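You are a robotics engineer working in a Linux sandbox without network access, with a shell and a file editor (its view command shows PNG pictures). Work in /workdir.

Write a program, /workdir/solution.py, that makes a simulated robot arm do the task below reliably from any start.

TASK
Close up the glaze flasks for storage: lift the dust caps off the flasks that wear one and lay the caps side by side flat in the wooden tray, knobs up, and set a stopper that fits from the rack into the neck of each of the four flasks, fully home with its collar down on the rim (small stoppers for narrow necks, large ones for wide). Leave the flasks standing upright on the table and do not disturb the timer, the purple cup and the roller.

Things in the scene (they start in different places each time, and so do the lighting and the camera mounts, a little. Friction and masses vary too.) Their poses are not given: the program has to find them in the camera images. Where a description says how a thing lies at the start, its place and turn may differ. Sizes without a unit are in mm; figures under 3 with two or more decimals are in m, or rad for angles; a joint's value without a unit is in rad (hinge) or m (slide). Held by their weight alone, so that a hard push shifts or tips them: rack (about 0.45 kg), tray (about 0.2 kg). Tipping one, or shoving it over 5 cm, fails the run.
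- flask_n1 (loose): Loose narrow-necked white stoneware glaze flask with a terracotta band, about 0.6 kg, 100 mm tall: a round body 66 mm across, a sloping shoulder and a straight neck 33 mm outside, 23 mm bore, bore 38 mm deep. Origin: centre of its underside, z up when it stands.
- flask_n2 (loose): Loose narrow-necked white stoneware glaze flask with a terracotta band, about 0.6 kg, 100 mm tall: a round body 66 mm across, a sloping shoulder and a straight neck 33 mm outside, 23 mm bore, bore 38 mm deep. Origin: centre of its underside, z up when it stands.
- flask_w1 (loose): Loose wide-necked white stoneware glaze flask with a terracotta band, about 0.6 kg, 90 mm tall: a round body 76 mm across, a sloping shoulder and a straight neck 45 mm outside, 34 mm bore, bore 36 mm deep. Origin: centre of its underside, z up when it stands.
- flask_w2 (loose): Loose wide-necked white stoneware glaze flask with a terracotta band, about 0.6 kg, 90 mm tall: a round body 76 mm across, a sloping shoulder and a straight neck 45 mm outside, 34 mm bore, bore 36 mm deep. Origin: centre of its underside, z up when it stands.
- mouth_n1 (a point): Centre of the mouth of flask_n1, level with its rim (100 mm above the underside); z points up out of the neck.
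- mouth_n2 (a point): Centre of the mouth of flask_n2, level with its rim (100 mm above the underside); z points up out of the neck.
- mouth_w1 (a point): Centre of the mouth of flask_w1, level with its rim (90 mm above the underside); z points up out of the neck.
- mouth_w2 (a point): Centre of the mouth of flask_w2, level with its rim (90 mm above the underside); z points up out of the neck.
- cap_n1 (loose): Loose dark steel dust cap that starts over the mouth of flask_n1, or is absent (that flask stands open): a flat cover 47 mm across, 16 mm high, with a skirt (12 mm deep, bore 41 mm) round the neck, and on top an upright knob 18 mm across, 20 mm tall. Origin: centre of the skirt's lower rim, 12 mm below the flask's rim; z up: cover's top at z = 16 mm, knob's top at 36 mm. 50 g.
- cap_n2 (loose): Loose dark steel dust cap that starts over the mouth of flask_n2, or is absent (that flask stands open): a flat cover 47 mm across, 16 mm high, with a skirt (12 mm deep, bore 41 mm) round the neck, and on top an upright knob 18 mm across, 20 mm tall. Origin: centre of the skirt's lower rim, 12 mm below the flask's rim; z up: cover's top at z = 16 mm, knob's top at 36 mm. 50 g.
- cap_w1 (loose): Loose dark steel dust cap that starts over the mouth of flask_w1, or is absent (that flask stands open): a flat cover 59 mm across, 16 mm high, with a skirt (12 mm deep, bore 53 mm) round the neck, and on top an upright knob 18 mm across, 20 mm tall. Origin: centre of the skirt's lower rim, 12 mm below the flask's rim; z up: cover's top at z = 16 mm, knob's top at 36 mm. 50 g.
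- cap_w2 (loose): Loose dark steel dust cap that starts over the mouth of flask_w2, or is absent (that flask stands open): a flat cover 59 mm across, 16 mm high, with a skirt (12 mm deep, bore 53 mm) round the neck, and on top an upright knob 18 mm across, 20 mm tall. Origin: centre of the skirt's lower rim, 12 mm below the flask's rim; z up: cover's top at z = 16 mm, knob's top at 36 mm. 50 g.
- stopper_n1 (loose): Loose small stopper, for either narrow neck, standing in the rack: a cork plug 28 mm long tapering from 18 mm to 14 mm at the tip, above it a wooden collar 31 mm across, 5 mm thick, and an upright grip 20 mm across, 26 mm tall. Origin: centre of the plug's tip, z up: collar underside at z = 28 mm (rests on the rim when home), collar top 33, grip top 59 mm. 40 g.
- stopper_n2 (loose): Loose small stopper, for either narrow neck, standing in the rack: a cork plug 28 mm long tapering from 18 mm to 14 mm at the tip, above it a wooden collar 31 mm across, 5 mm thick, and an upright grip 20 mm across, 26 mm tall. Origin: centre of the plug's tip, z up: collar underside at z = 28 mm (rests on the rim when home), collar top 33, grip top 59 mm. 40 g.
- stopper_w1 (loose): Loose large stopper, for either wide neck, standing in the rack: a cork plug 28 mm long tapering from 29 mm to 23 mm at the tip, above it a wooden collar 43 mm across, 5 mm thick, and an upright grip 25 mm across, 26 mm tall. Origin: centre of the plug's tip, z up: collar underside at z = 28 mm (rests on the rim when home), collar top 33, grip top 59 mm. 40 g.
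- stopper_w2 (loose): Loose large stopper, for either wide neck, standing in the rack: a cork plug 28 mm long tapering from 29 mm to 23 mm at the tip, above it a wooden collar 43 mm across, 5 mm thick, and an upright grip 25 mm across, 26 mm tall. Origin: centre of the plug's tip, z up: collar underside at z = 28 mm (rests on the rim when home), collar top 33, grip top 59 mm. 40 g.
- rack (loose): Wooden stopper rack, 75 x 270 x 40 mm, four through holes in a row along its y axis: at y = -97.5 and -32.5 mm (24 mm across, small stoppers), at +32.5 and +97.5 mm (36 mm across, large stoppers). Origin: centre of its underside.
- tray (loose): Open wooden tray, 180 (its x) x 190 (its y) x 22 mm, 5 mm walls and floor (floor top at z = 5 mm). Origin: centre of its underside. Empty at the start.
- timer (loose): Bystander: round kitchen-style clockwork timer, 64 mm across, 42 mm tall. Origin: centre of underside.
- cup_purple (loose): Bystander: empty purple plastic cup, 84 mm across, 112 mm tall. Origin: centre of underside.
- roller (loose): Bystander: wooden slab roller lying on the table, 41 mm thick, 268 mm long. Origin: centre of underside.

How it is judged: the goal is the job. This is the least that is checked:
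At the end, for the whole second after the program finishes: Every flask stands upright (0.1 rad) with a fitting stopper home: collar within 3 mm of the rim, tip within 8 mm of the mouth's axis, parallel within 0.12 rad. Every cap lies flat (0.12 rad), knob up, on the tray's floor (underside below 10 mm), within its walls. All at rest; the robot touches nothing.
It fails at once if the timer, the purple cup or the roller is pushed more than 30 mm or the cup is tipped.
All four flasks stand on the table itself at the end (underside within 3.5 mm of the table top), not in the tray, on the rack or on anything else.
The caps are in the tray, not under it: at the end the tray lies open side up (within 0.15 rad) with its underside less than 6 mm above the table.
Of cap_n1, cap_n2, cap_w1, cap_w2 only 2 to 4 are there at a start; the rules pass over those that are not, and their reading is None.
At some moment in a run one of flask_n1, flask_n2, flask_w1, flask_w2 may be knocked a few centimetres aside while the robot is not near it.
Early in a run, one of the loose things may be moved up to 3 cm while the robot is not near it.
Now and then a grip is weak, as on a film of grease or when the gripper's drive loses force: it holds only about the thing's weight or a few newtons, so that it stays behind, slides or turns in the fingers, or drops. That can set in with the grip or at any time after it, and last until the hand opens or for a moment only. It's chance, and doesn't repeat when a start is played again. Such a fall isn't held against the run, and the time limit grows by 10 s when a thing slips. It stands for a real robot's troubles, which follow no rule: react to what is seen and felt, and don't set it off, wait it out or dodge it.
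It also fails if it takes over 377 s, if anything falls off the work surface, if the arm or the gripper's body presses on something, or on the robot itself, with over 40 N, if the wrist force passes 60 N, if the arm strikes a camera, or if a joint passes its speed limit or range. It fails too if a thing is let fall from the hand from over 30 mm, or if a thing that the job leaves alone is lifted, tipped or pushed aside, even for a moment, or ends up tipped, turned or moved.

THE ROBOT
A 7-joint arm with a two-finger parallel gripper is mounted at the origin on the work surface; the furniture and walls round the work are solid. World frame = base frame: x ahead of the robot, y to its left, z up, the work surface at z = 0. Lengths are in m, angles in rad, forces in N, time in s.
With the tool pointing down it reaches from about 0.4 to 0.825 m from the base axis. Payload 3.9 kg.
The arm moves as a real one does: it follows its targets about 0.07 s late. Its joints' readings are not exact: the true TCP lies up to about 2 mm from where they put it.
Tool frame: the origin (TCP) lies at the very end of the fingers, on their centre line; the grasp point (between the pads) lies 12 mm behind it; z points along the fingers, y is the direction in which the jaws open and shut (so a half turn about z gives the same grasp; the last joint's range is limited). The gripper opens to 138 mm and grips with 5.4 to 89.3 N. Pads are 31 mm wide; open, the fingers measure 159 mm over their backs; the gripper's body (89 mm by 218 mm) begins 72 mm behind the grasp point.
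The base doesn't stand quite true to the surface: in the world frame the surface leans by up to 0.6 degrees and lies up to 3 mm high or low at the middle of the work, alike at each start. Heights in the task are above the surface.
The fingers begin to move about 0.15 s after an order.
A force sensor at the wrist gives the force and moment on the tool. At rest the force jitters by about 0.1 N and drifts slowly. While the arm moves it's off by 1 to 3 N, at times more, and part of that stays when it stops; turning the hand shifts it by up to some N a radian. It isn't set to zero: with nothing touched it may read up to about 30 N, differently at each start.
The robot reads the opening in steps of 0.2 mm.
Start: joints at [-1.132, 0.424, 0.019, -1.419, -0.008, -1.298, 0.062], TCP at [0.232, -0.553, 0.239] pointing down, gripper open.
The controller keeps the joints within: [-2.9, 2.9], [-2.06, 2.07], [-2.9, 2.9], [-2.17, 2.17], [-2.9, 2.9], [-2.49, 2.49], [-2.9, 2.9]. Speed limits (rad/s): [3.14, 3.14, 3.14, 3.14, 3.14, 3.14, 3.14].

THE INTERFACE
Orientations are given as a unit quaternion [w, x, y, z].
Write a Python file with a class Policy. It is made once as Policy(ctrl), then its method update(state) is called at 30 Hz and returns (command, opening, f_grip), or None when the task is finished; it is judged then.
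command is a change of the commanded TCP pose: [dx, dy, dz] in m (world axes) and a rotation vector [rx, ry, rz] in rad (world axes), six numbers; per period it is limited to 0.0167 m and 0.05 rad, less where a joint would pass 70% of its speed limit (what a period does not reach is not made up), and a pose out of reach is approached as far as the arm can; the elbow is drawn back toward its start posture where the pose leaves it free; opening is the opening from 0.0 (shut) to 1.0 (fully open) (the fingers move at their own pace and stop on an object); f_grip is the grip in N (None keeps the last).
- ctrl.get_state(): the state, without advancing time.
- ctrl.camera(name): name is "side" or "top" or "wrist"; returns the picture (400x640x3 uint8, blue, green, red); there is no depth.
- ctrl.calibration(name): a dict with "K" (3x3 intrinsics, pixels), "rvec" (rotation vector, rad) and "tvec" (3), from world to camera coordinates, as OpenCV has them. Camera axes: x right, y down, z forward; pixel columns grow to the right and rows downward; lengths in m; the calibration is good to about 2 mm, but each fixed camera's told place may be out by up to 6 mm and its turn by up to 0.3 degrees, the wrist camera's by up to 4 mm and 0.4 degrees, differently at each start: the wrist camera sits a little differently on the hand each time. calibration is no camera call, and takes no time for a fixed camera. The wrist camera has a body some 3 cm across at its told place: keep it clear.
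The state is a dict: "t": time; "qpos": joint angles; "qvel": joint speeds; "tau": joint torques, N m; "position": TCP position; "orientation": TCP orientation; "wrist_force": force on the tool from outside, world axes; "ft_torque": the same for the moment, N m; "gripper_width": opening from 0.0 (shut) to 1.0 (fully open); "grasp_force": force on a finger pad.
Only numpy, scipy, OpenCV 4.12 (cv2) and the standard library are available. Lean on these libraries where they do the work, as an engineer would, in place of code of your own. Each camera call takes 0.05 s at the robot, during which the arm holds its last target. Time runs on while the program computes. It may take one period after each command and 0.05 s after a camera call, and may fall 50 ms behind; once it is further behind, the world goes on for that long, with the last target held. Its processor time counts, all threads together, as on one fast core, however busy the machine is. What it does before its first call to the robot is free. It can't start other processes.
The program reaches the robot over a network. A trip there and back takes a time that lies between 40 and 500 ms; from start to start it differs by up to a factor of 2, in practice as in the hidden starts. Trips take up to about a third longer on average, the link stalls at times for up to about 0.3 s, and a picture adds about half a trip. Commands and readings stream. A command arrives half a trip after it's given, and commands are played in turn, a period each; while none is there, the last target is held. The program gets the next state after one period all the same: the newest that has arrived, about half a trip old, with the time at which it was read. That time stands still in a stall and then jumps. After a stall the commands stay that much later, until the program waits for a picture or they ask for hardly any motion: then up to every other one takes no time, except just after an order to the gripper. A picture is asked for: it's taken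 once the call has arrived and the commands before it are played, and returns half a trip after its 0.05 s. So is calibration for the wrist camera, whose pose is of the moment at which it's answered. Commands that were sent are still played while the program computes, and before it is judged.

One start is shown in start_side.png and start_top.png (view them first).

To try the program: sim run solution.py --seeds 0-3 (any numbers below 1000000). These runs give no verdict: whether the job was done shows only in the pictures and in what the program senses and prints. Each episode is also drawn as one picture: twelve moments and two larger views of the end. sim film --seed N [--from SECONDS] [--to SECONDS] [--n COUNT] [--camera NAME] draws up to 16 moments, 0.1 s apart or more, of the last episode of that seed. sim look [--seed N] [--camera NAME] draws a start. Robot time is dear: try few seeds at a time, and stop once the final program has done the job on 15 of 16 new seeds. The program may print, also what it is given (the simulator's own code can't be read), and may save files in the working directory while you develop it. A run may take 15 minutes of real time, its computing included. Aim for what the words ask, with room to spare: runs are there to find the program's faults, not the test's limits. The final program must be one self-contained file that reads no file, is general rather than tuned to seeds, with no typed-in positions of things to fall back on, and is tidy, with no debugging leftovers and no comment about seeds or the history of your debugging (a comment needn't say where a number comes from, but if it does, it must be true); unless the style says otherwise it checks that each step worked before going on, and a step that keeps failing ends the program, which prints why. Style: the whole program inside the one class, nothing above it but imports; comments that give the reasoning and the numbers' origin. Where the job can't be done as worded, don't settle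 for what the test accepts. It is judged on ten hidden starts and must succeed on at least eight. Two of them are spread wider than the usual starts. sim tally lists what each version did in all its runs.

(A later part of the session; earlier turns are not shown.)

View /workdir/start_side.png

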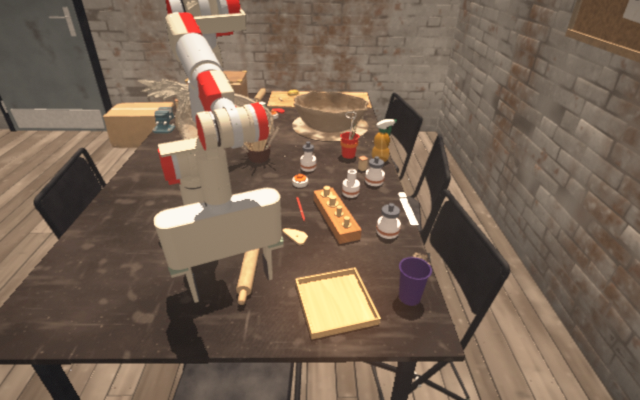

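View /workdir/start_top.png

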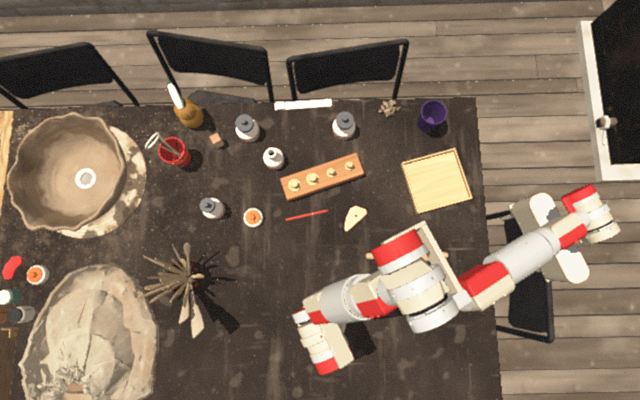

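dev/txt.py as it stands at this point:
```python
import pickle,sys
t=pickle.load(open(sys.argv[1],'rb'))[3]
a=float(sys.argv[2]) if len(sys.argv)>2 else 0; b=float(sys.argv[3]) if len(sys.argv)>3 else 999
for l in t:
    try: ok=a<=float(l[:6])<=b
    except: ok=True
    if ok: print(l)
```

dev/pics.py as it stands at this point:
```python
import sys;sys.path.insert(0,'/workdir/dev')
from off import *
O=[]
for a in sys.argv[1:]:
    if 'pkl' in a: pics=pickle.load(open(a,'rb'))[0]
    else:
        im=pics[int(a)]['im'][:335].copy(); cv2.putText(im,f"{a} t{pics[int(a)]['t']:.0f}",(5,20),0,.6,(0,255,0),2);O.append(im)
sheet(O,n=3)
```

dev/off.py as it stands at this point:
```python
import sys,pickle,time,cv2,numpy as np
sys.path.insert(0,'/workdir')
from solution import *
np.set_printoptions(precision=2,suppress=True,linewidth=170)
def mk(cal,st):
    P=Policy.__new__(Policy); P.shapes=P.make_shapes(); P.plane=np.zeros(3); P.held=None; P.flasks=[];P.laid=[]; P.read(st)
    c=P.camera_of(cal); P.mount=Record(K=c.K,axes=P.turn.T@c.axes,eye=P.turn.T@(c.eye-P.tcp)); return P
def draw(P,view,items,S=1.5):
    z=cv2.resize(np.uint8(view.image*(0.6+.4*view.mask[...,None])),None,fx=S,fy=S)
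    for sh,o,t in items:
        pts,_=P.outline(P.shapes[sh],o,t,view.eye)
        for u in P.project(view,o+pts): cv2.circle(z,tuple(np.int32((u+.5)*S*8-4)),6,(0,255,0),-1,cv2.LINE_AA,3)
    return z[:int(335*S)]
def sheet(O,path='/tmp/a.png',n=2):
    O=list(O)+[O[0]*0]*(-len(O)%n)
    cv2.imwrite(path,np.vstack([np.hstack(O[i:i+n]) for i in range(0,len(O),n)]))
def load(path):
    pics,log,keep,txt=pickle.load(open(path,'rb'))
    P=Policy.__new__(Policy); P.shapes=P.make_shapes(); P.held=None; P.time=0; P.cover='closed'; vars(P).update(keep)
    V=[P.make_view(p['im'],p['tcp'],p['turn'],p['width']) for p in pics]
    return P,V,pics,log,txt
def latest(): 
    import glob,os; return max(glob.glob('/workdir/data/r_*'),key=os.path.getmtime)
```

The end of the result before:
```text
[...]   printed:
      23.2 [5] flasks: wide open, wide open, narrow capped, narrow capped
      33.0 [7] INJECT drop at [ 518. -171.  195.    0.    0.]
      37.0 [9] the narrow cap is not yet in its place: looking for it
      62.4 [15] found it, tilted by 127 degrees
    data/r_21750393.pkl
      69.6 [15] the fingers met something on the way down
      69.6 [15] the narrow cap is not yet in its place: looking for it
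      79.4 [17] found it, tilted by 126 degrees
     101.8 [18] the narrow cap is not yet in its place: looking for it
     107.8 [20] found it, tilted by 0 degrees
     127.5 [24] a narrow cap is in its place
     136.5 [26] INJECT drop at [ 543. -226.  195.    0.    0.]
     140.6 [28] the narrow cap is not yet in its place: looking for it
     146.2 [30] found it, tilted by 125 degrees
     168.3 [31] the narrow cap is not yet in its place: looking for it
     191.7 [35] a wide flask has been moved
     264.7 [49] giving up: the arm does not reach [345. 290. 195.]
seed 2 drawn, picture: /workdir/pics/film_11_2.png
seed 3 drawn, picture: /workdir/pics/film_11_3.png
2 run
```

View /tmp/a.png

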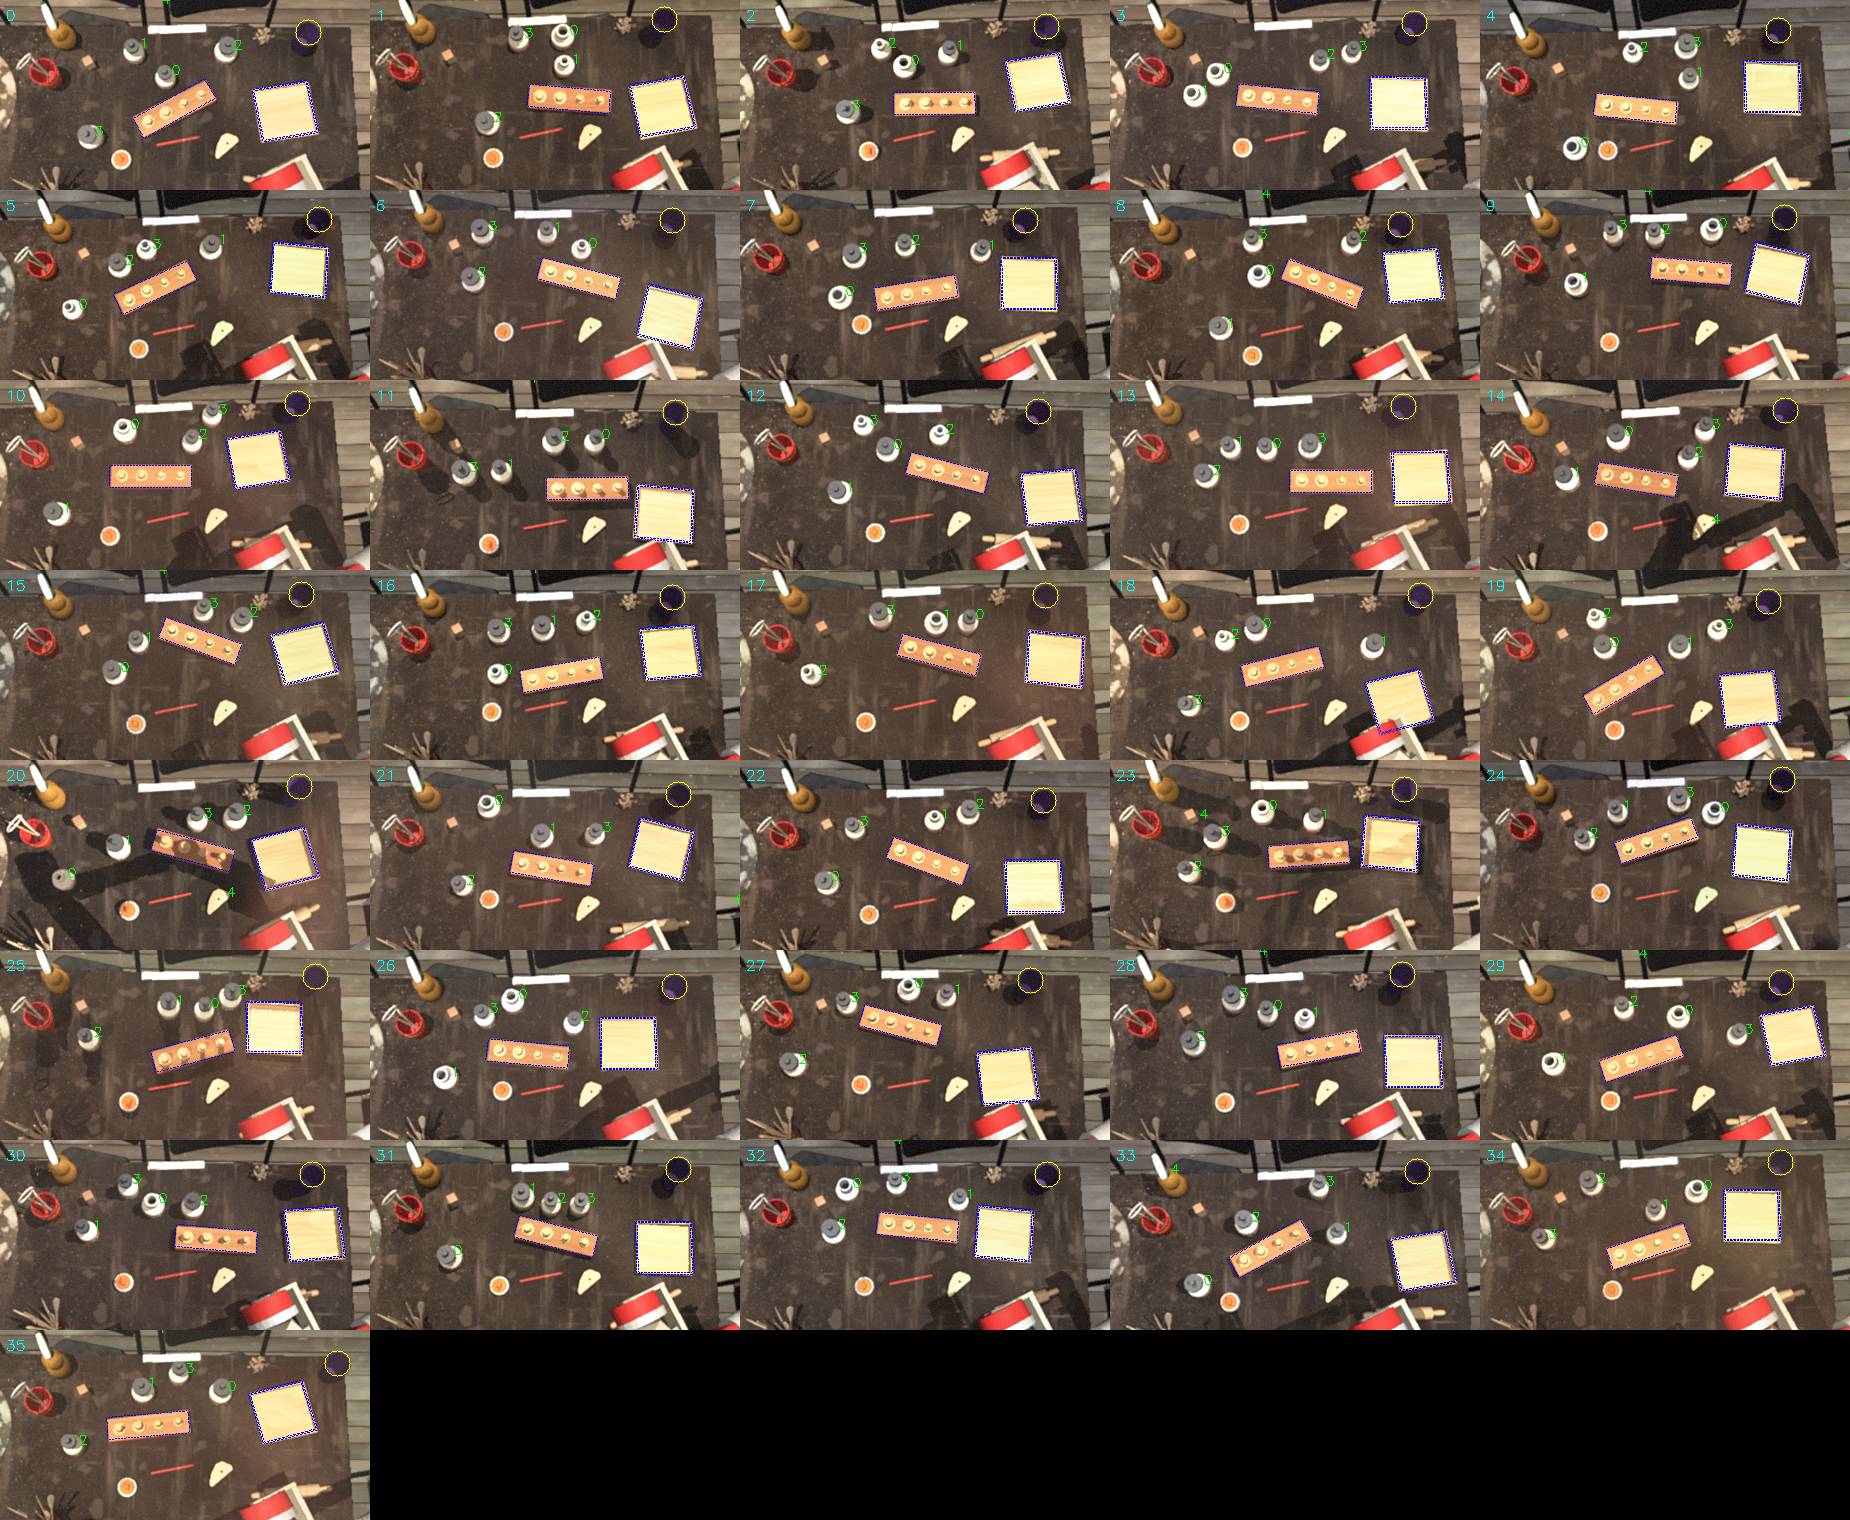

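```bash
cd /workdir; sed -i 's/%1500==0/%300==0/' dev/wrap.py; mv data/r_21750145.pkl data/b2.pkl; mv data/r_21750393.pkl data/b3.pkl; python3 dev/txt.py data/b2.pkl 33; echo; python3 dev/txt.py data/b3.pkl 33 215;  python3 dev/pics.py data/b3.pkl 10 11 12 13 14 15 17 18 19 29 30 31 32 33 34; sim film --seed 2 --from 81 --to 108.4 --n 12 --camera side; sim film --seed 2 --from 92 --to 108.4 --n 8 --camera wrist
```

View /tmp/a.png

View /workdir/pics/film_11_2.png

```text
  34.5 [6]    . held [-0.4 -0.1 23. ] lean 0.00 0.83 w 17.4
  35.2 [6] INJECT drop at [ 579. -164.  195.   -2.    0.]
  38.5 [7]    . tray (array([ 523.3, -386.1,   -2.5]), 0.92)
  41.3 [8] the narrow cap is not yet in its place: looking for it
  46.0 [9]    . see_loose [ 555.6 -251.2   -2.4] d [42.1 27.1] ax [ 0.03 -0.03  1.  ] 0.79
  48.8 [10]    . see_loose [ 555.1 -250.3   -2.8] d [-1.1  1.4] ax [ 0.06 -0.09  0.99] 0.83
  48.8 [10] found it, tilted by 0 degrees
  48.8 [10]    . pick cap at [ 556.  -251.9   -1.8] ax [0. 0. 1.] grasp [ 556.01 -251.89   21.17   -1.57    0.  ] cost 40
  58.5 [11]    . held [-0.4 -0.1 23. ] lean 0.00 0.90 w 17.4
  60.9 [12]    . tray (array([ 523.2, -386.2,   -2.5]), 0.95)
  63.8 [13]    . held [-0.4 -0.1 23. ] lean 0.00 0.85 w 17.4

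  33.0 [7] INJECT drop at [ 518. -171.  195.    0.    0.]
  35.0 [8]    . tray (array([ 453.8, -341.5,   -2.6]), 0.94)
  37.0 [9] the narrow cap is not yet in its place: looking for it
  40.7 [10]    . see_loose [ 516.9 -249.3   20.9] d [103.9  -2.9] ax [0.05 1.   0.06] 0.65
  44.1 [11]    . see_loose [ 489.6 -240.7   24. ] d [-28.2 -11.4] ax [ 0.04  0.97 -0.25] 0.64
  47.0 [12]    . see_loose [ 489.2 -248.2   20.8] d [ -1.2 -26.8] ax [0.05 0.99 0.1 ] 0.62
  52.1 [12]    . spots [[464.0, -96.0, -2.0], [556.0, 336.0, -3.0], [528.0, -256.0, -2.0], [400.0, -436.0, -2.0]]
  56.3 [13]    . flask r4 narrow open [598.8 -71.9  -2.4] d [0.5 0.9] 0.87
  56.3 [13]    . see_loose [468.1 -81.6  28.8] d [ 4.1 14.4] ax [-0.24 -0.75 -0.61] 0.56
  59.4 [14]    . flask r4 narrow open [599.1 -72.2  -2.4] d [0.8 0.6] 0.87
  59.4 [14]    . see_loose [457.8 -66.1  20.6] d [-5.4 30.6] ax [-0.12 -0.99 -0.04] 0.60
  62.4 [15]    . flask r4 narrow open [598.7 -71.8  -2.4] d [0.4 1. ] 0.86
  62.4 [15]    . see_loose [467.3 -82.2  28.7] d [11.9  3.8] ax [-0.25 -0.78 -0.58] 0.60
  62.4 [15] found it, tilted by 127 degrees
  62.4 [15]    . pick cap at [468.  -81.4  24.7] ax [-0.25 -0.76 -0.6 ] grasp [467.87 -81.66  14.76  -1.89   0.87] cost 266
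  69.6 [15]    . press v50 hit True above goal 10.5 xy [1.2 5. ]
  69.6 [15] the fingers met something on the way down
  69.6 [15] the narrow cap is not yet in its place: looking for it
  75.8 [16]    . see_loose [469.  -82.4  28.7] d [ -4.2 -14.6] ax [-0.23 -0.77 -0.59] 0.62
  79.4 [17]    . flask r4 narrow open [599.1 -73.2  -2.4] d [ 0.8 -0.4] 0.81
  79.4 [17]    . see_loose [468.1 -83.   25.5] d [ 3.7 14.8] ax [-0.22 -0.79 -0.58] 0.67
  79.4 [17] found it, tilted by 126 degrees
  79.4 [17]    . pick cap at [468.1 -82.6  24. ] ax [-0.22 -0.78 -0.58] grasp [468.01 -82.98  14.16  -1.85   0.87] cost 200
 101.8 [18] the narrow cap is not yet in its place: looking for it
 105.2 [19]    . see_loose [ 420.9 -188.     3. ] d [-22. -14.] ax [ 0.03 -0.07  1.  ] 0.87
 107.8 [20]    . see_loose [ 420.2 -188.     3. ] d [-1.4  1.4] ax [ 0.15 -0.13  0.98] 0.85
 107.8 [20] found it, tilted by 0 degrees
 107.8 [20]    . pick cap at [ 421.1 -188.4   -4.8] ax [0. 0. 1.] grasp [ 421.14 -188.4    18.23   -1.48    0.  ] cost 8
 116.7 [21]    . held [-0.  -0.1 18.4] lean 0.00 0.46 w 17.4
 119.7 [22]    . tray (array([ 454.4, -341.5,   -2.6]), 0.86)
 122.0 [23]    . held [-0.2 -0.2 18.4] lean 0.00 0.52 w 17.4
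 123.9 [23]    . press v8 hit True above goal 5.3 xy [-0.2  0.3]
 127.5 [24]    . lay_in_tray [ 496.6 -299.2    2.9] d [-0.7  0.2] ax [0. 0. 1.] 0.65
 127.5 [24] a narrow cap is in its place
 129.7 [25]    . flask r10 narrow capped [ 625.1 -181.4   -2.3] d [-2.2 -0.3] 0.77
 129.7 [25]    . uncap [ 625.1 -181.5   85.7] d [ 0.  -0.1] ax [0. 0. 1.] 0.66
 129.7 [25]    . pick cap at [ 625.1 -181.5   85.7] ax [0. 0. 1.] grasp [ 6.2514e+02 -1.8150e+02  1.0874e+02  9.0000e-02  0.0000e+00] cost 67
 135.8 [26]    . held [ 1.  -0.1 23. ] lean 0.00 0.61 w 17.4
 136.5 [26] INJECT drop at [ 543. -226.  195.    0.    0.]
 138.7 [27]    . tray (array([ 453.8, -340.8,   -2.6]), 0.94)
 140.6 [28] the narrow cap is not yet in its place: looking for it
 143.8 [29]    . see_loose [ 462.3 -327.1   31. ] d [ 46.5 -64.2] ax [-0.72  0.41 -0.57] 0.67
 146.2 [30]    . see_loose [ 462.  -326.6   34.1] d [14.  -7.7] ax [-0.7   0.42 -0.58] 0.70
 146.2 [30] found it, tilted by 125 degrees
 146.2 [30]    . pick cap at [ 462.2 -327.3   31.2] ax [-0.71  0.41 -0.57] grasp [ 4.5774e+02 -3.2466e+02  1.8780e+01 -5.3000e-01 -1.7000e-01] cost 1450
 168.3 [31] the narrow cap is not yet in its place: looking for it
 172.4 [32]    . flask r10 wide open [479.  353.6  -2.9] d [-11.    6.3] 0.83
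 172.4 [32]    . flask r4 wide open [479.  353.6  -2.9] d [0. 0.] 0.83
 172.4 [32]    . see_loose [293.2 237.   20.3] d [-41.3 -53.3] ax [ 0.47 -0.88  0.11] 0.55
 175.4 [33]    . see_loose [319.  195.4  13.8] d [ 16.3 -24.1] ax [-0.35 -0.26  0.9 ] 0.47
 177.5 [34]    . flask r4 wide open [478.9 353.1  -2.9] d [-0.1 -0.6] 0.83
 177.5 [34]    . see_loose [313.  182.6  17.7] d [ 10.4 -36.9] ax [-0.1   0.69  0.71] 0.48
 185.6 [34]    . spots [[364.0, 244.0, -3.0], [556.0, 336.0, -3.0], [452.0, -72.0, -2.0], [332.0, -340.0, -2.0]]
 191.7 [35]    . flask r10 wide open [562.5 271.6  -2.9] d [1.8 1.1] 0.05
 191.7 [35]    . flask r110 wide open [555.4 315.8  -2.9] d [-5.3 45.3] 0.86
 191.7 [35] a wide flask has been moved
 191.7 [35]    . flask r4 wide open [480.6 355.3  -2.9] d [1.6 1.6] 0.86
 191.7 [35]    . flask r4 wide open [555.4 315.8  -2.9] d [ 0. -0.] 0.86
 191.7 [35]    . see_loose [356.5 252.   25. ] d [-7.5  8. ] ax [ 0.78 -0.2  -0.6 ] 0.52
 195.2 [36]    . flask r4 wide open [481.  355.   -2.9] d [2.  1.4] 0.85
 195.2 [36]    . flask r4 wide open [555.7 315.4  -2.9] d [ 0.3 -0.4] 0.82
 195.2 [36]    . see_loose [357.  251.8  25.1] d [-15.    3.9] ax [ 0.78 -0.25 -0.58] 0.59
 198.0 [37]    . flask r4 wide open [479.7 354.9  -2.9] d [0.8 1.3] 0.89
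 198.0 [37]    . see_loose [356.2 252.1  24.9] d [-16.4   5.3] ax [ 0.78 -0.2  -0.59] 0.48
 201.8 [38]    . flask r4 wide open [481.9 354.5  -2.9] d [3.  0.9] 0.83
 201.8 [38]    . flask r4 wide open [556.5 315.1  -2.9] d [ 1.1 -0.6] 0.71
 201.8 [38]    . see_loose [597.2 360.   19.9] d [41.2 24. ] ax [-0.43  0.9   0.08] 0.58
 204.8 [39]    . flask r4 wide open [483.5 354.7  -2.9] d [4.5 1.1] 0.79
 204.8 [39]    . flask r4 wide open [557.7 315.5  -2.9] d [ 2.3 -0.3] 0.84
 204.8 [39]    . see_loose [589.1 351.9  20. ] d [  0.5 -26.1] ax [-0.49  0.87  0.03] 0.57
 207.5 [40]    . flask r4 wide open [481.8 354.5  -2.9] d [2.9 0.9] 0.81
 207.5 [40]    . flask r4 wide open [556.3 315.4  -2.9] d [ 0.8 -0.4] 0.55
 207.5 [40]    . see_loose [558.2 366.3  20. ] d [-21.1  -3.1] ax [-0.4   0.91  0.09] 0.55
 211.6 [41]    . flask r4 narrow open [598.9 -72.1  -2.4] d [0.6 0.7] 0.84
 211.6 [41]    . see_loose [462.4 -64.8  60.5] d [10.4  7.2] ax [0.05 1.   0.07] 0.72
 214.3 [42]    . see_loose [501.2 -35.4  59.7] d [37.8  9.5] ax [-0.98  0.13  0.14] 0.68
picture: /workdir/pics/part_0_2.png
picture: /workdir/pics/part_1_2.png
```

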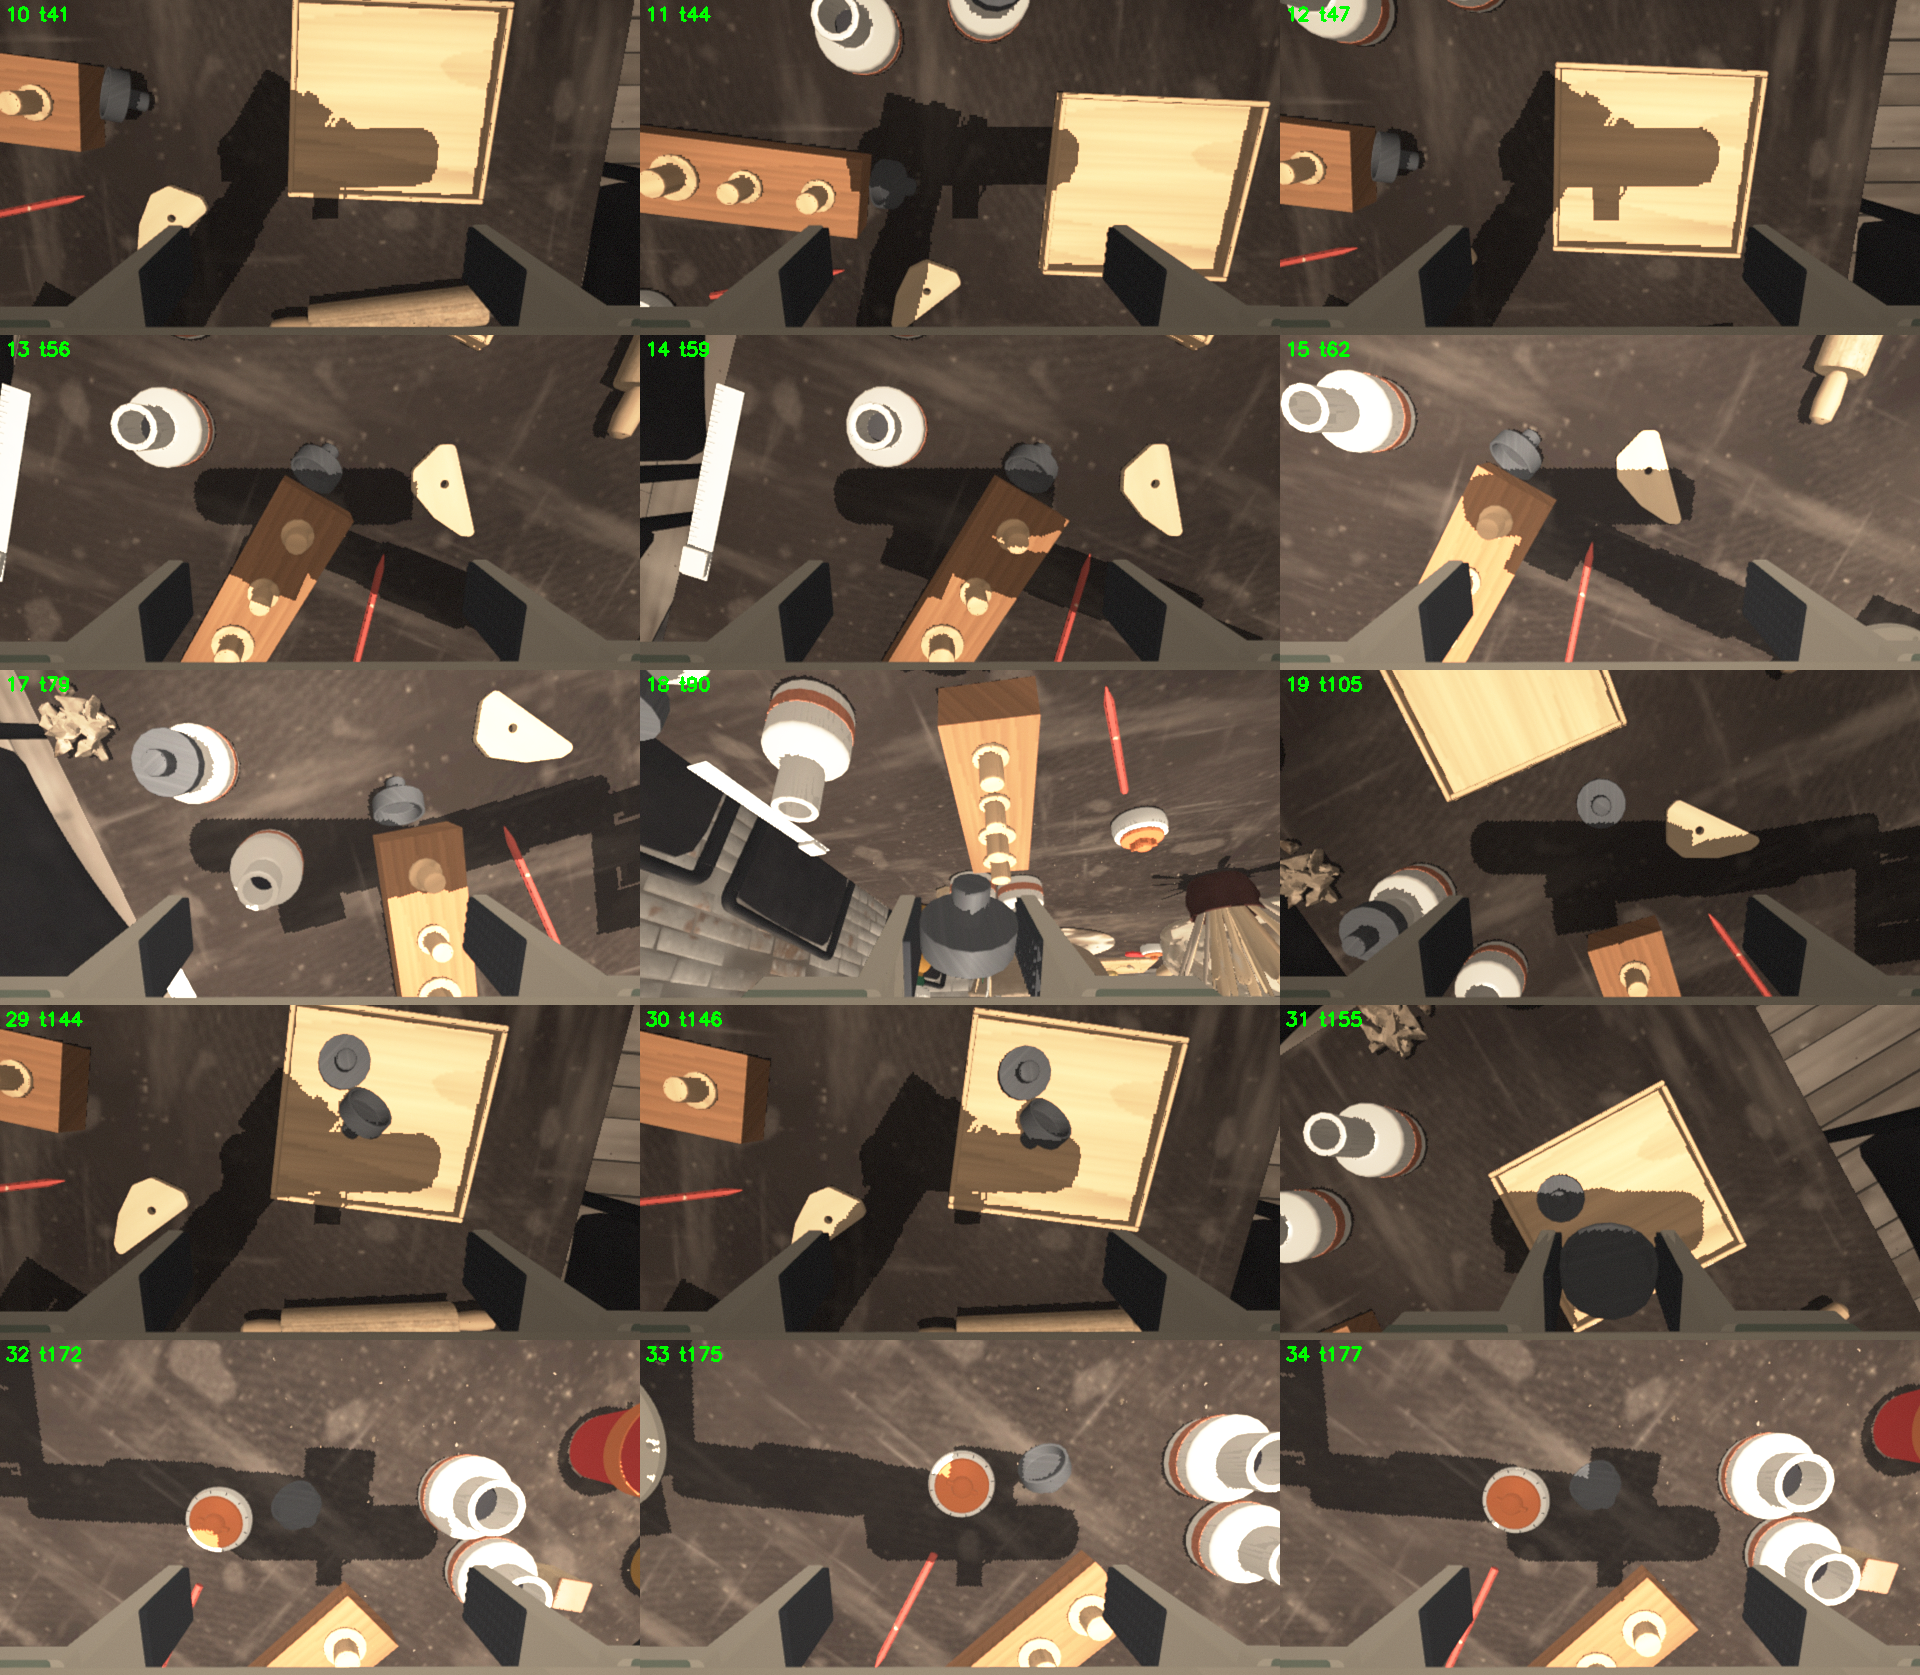

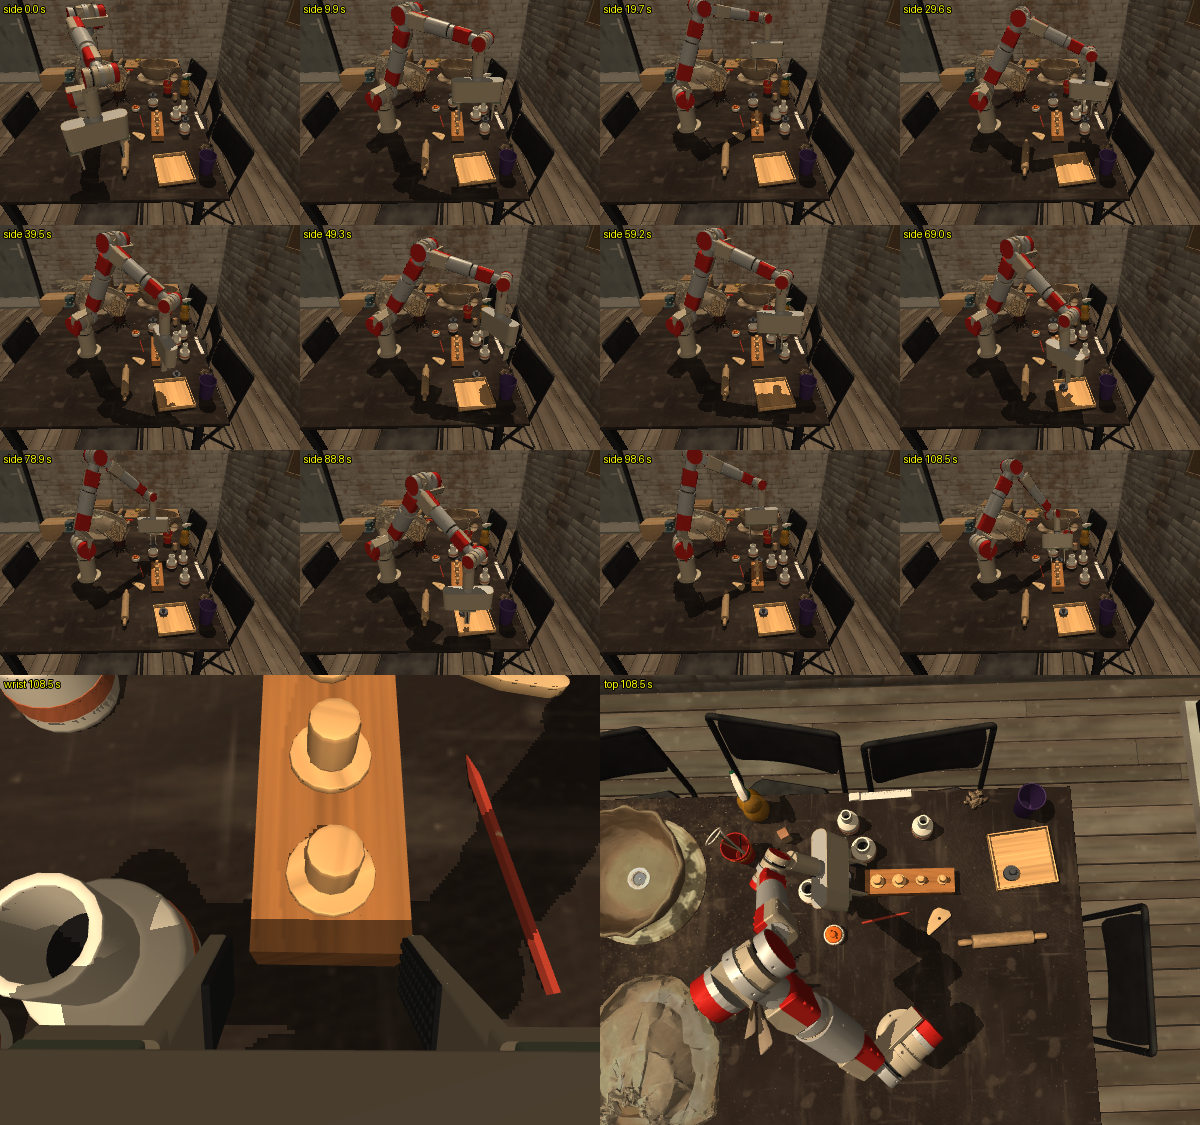

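```bash
cd /workdir; cat > /tmp/t.py <<'E'
sys=__import__('sys');sys.path.insert(0,'/workdir/dev')
from off import *
O=[]
for f,I in (('b3',(10,11,14,15,19,29,32,33,35)),('b2',(9,10)),('a0',(7,26,12)),('k1',(8,4,13)),('a1',(14,))):
  P,V,pics,log,txt=load(f'data/{f}.pkl')
  for i in I:
    v=V[i];im=cv2.GaussianBlur(v.image,None,1.2);b,g,r=cv2.split(im)
    m=(v.mask>0)&(g<np.percentile(g[v.mask>0],70))&(g>20)
    pts=np.c_[g[m],(r-b)[m]][::20]
    vx,vy,x0,y0=cv2.fitLine(np.float32(pts),cv2.DIST_HUBER,2,.01,.01).ravel()
    res=(y0+vy/vx*(g-x0)-(r-b))/(g+20)
    print(f,i,round(vy/vx,2),round(y0-vy/vx*x0,1))
    M=np.clip((res-.03)/.07,0,1)*(g<215)*v.mask
    O.append(cv2.resize(np.hstack([np.uint8(v.image),cv2.cvtColor(np.uint8(M*255),8)])[:330],None,fx=.5,fy=.5))
sheet(O,n=3)
E
python3 /tmp/t.py
```

View /tmp/a.png

```text
b3 10 0.4 -1.8
b3 11 0.42 -2.7
b3 14 0.47 -6.2
b3 15 0.43 -8.3
b3 19 0.42 -2.7
b3 29 0.4 -2.0
b3 32 0.44 -9.7
b3 33 0.43 -8.5
b3 35 0.43 -6.7
b2 9 0.44 -3.6
b2 10 0.4 -1.5
a0 7 0.41 -8.0
a0 26 0.37 -3.6
a0 12 0.41 -9.0
k1 8 0.53 -4.9
k1 4 0.47 -2.9
k1 13 0.64 -8.9
a1 14 0.52 -4.4
```

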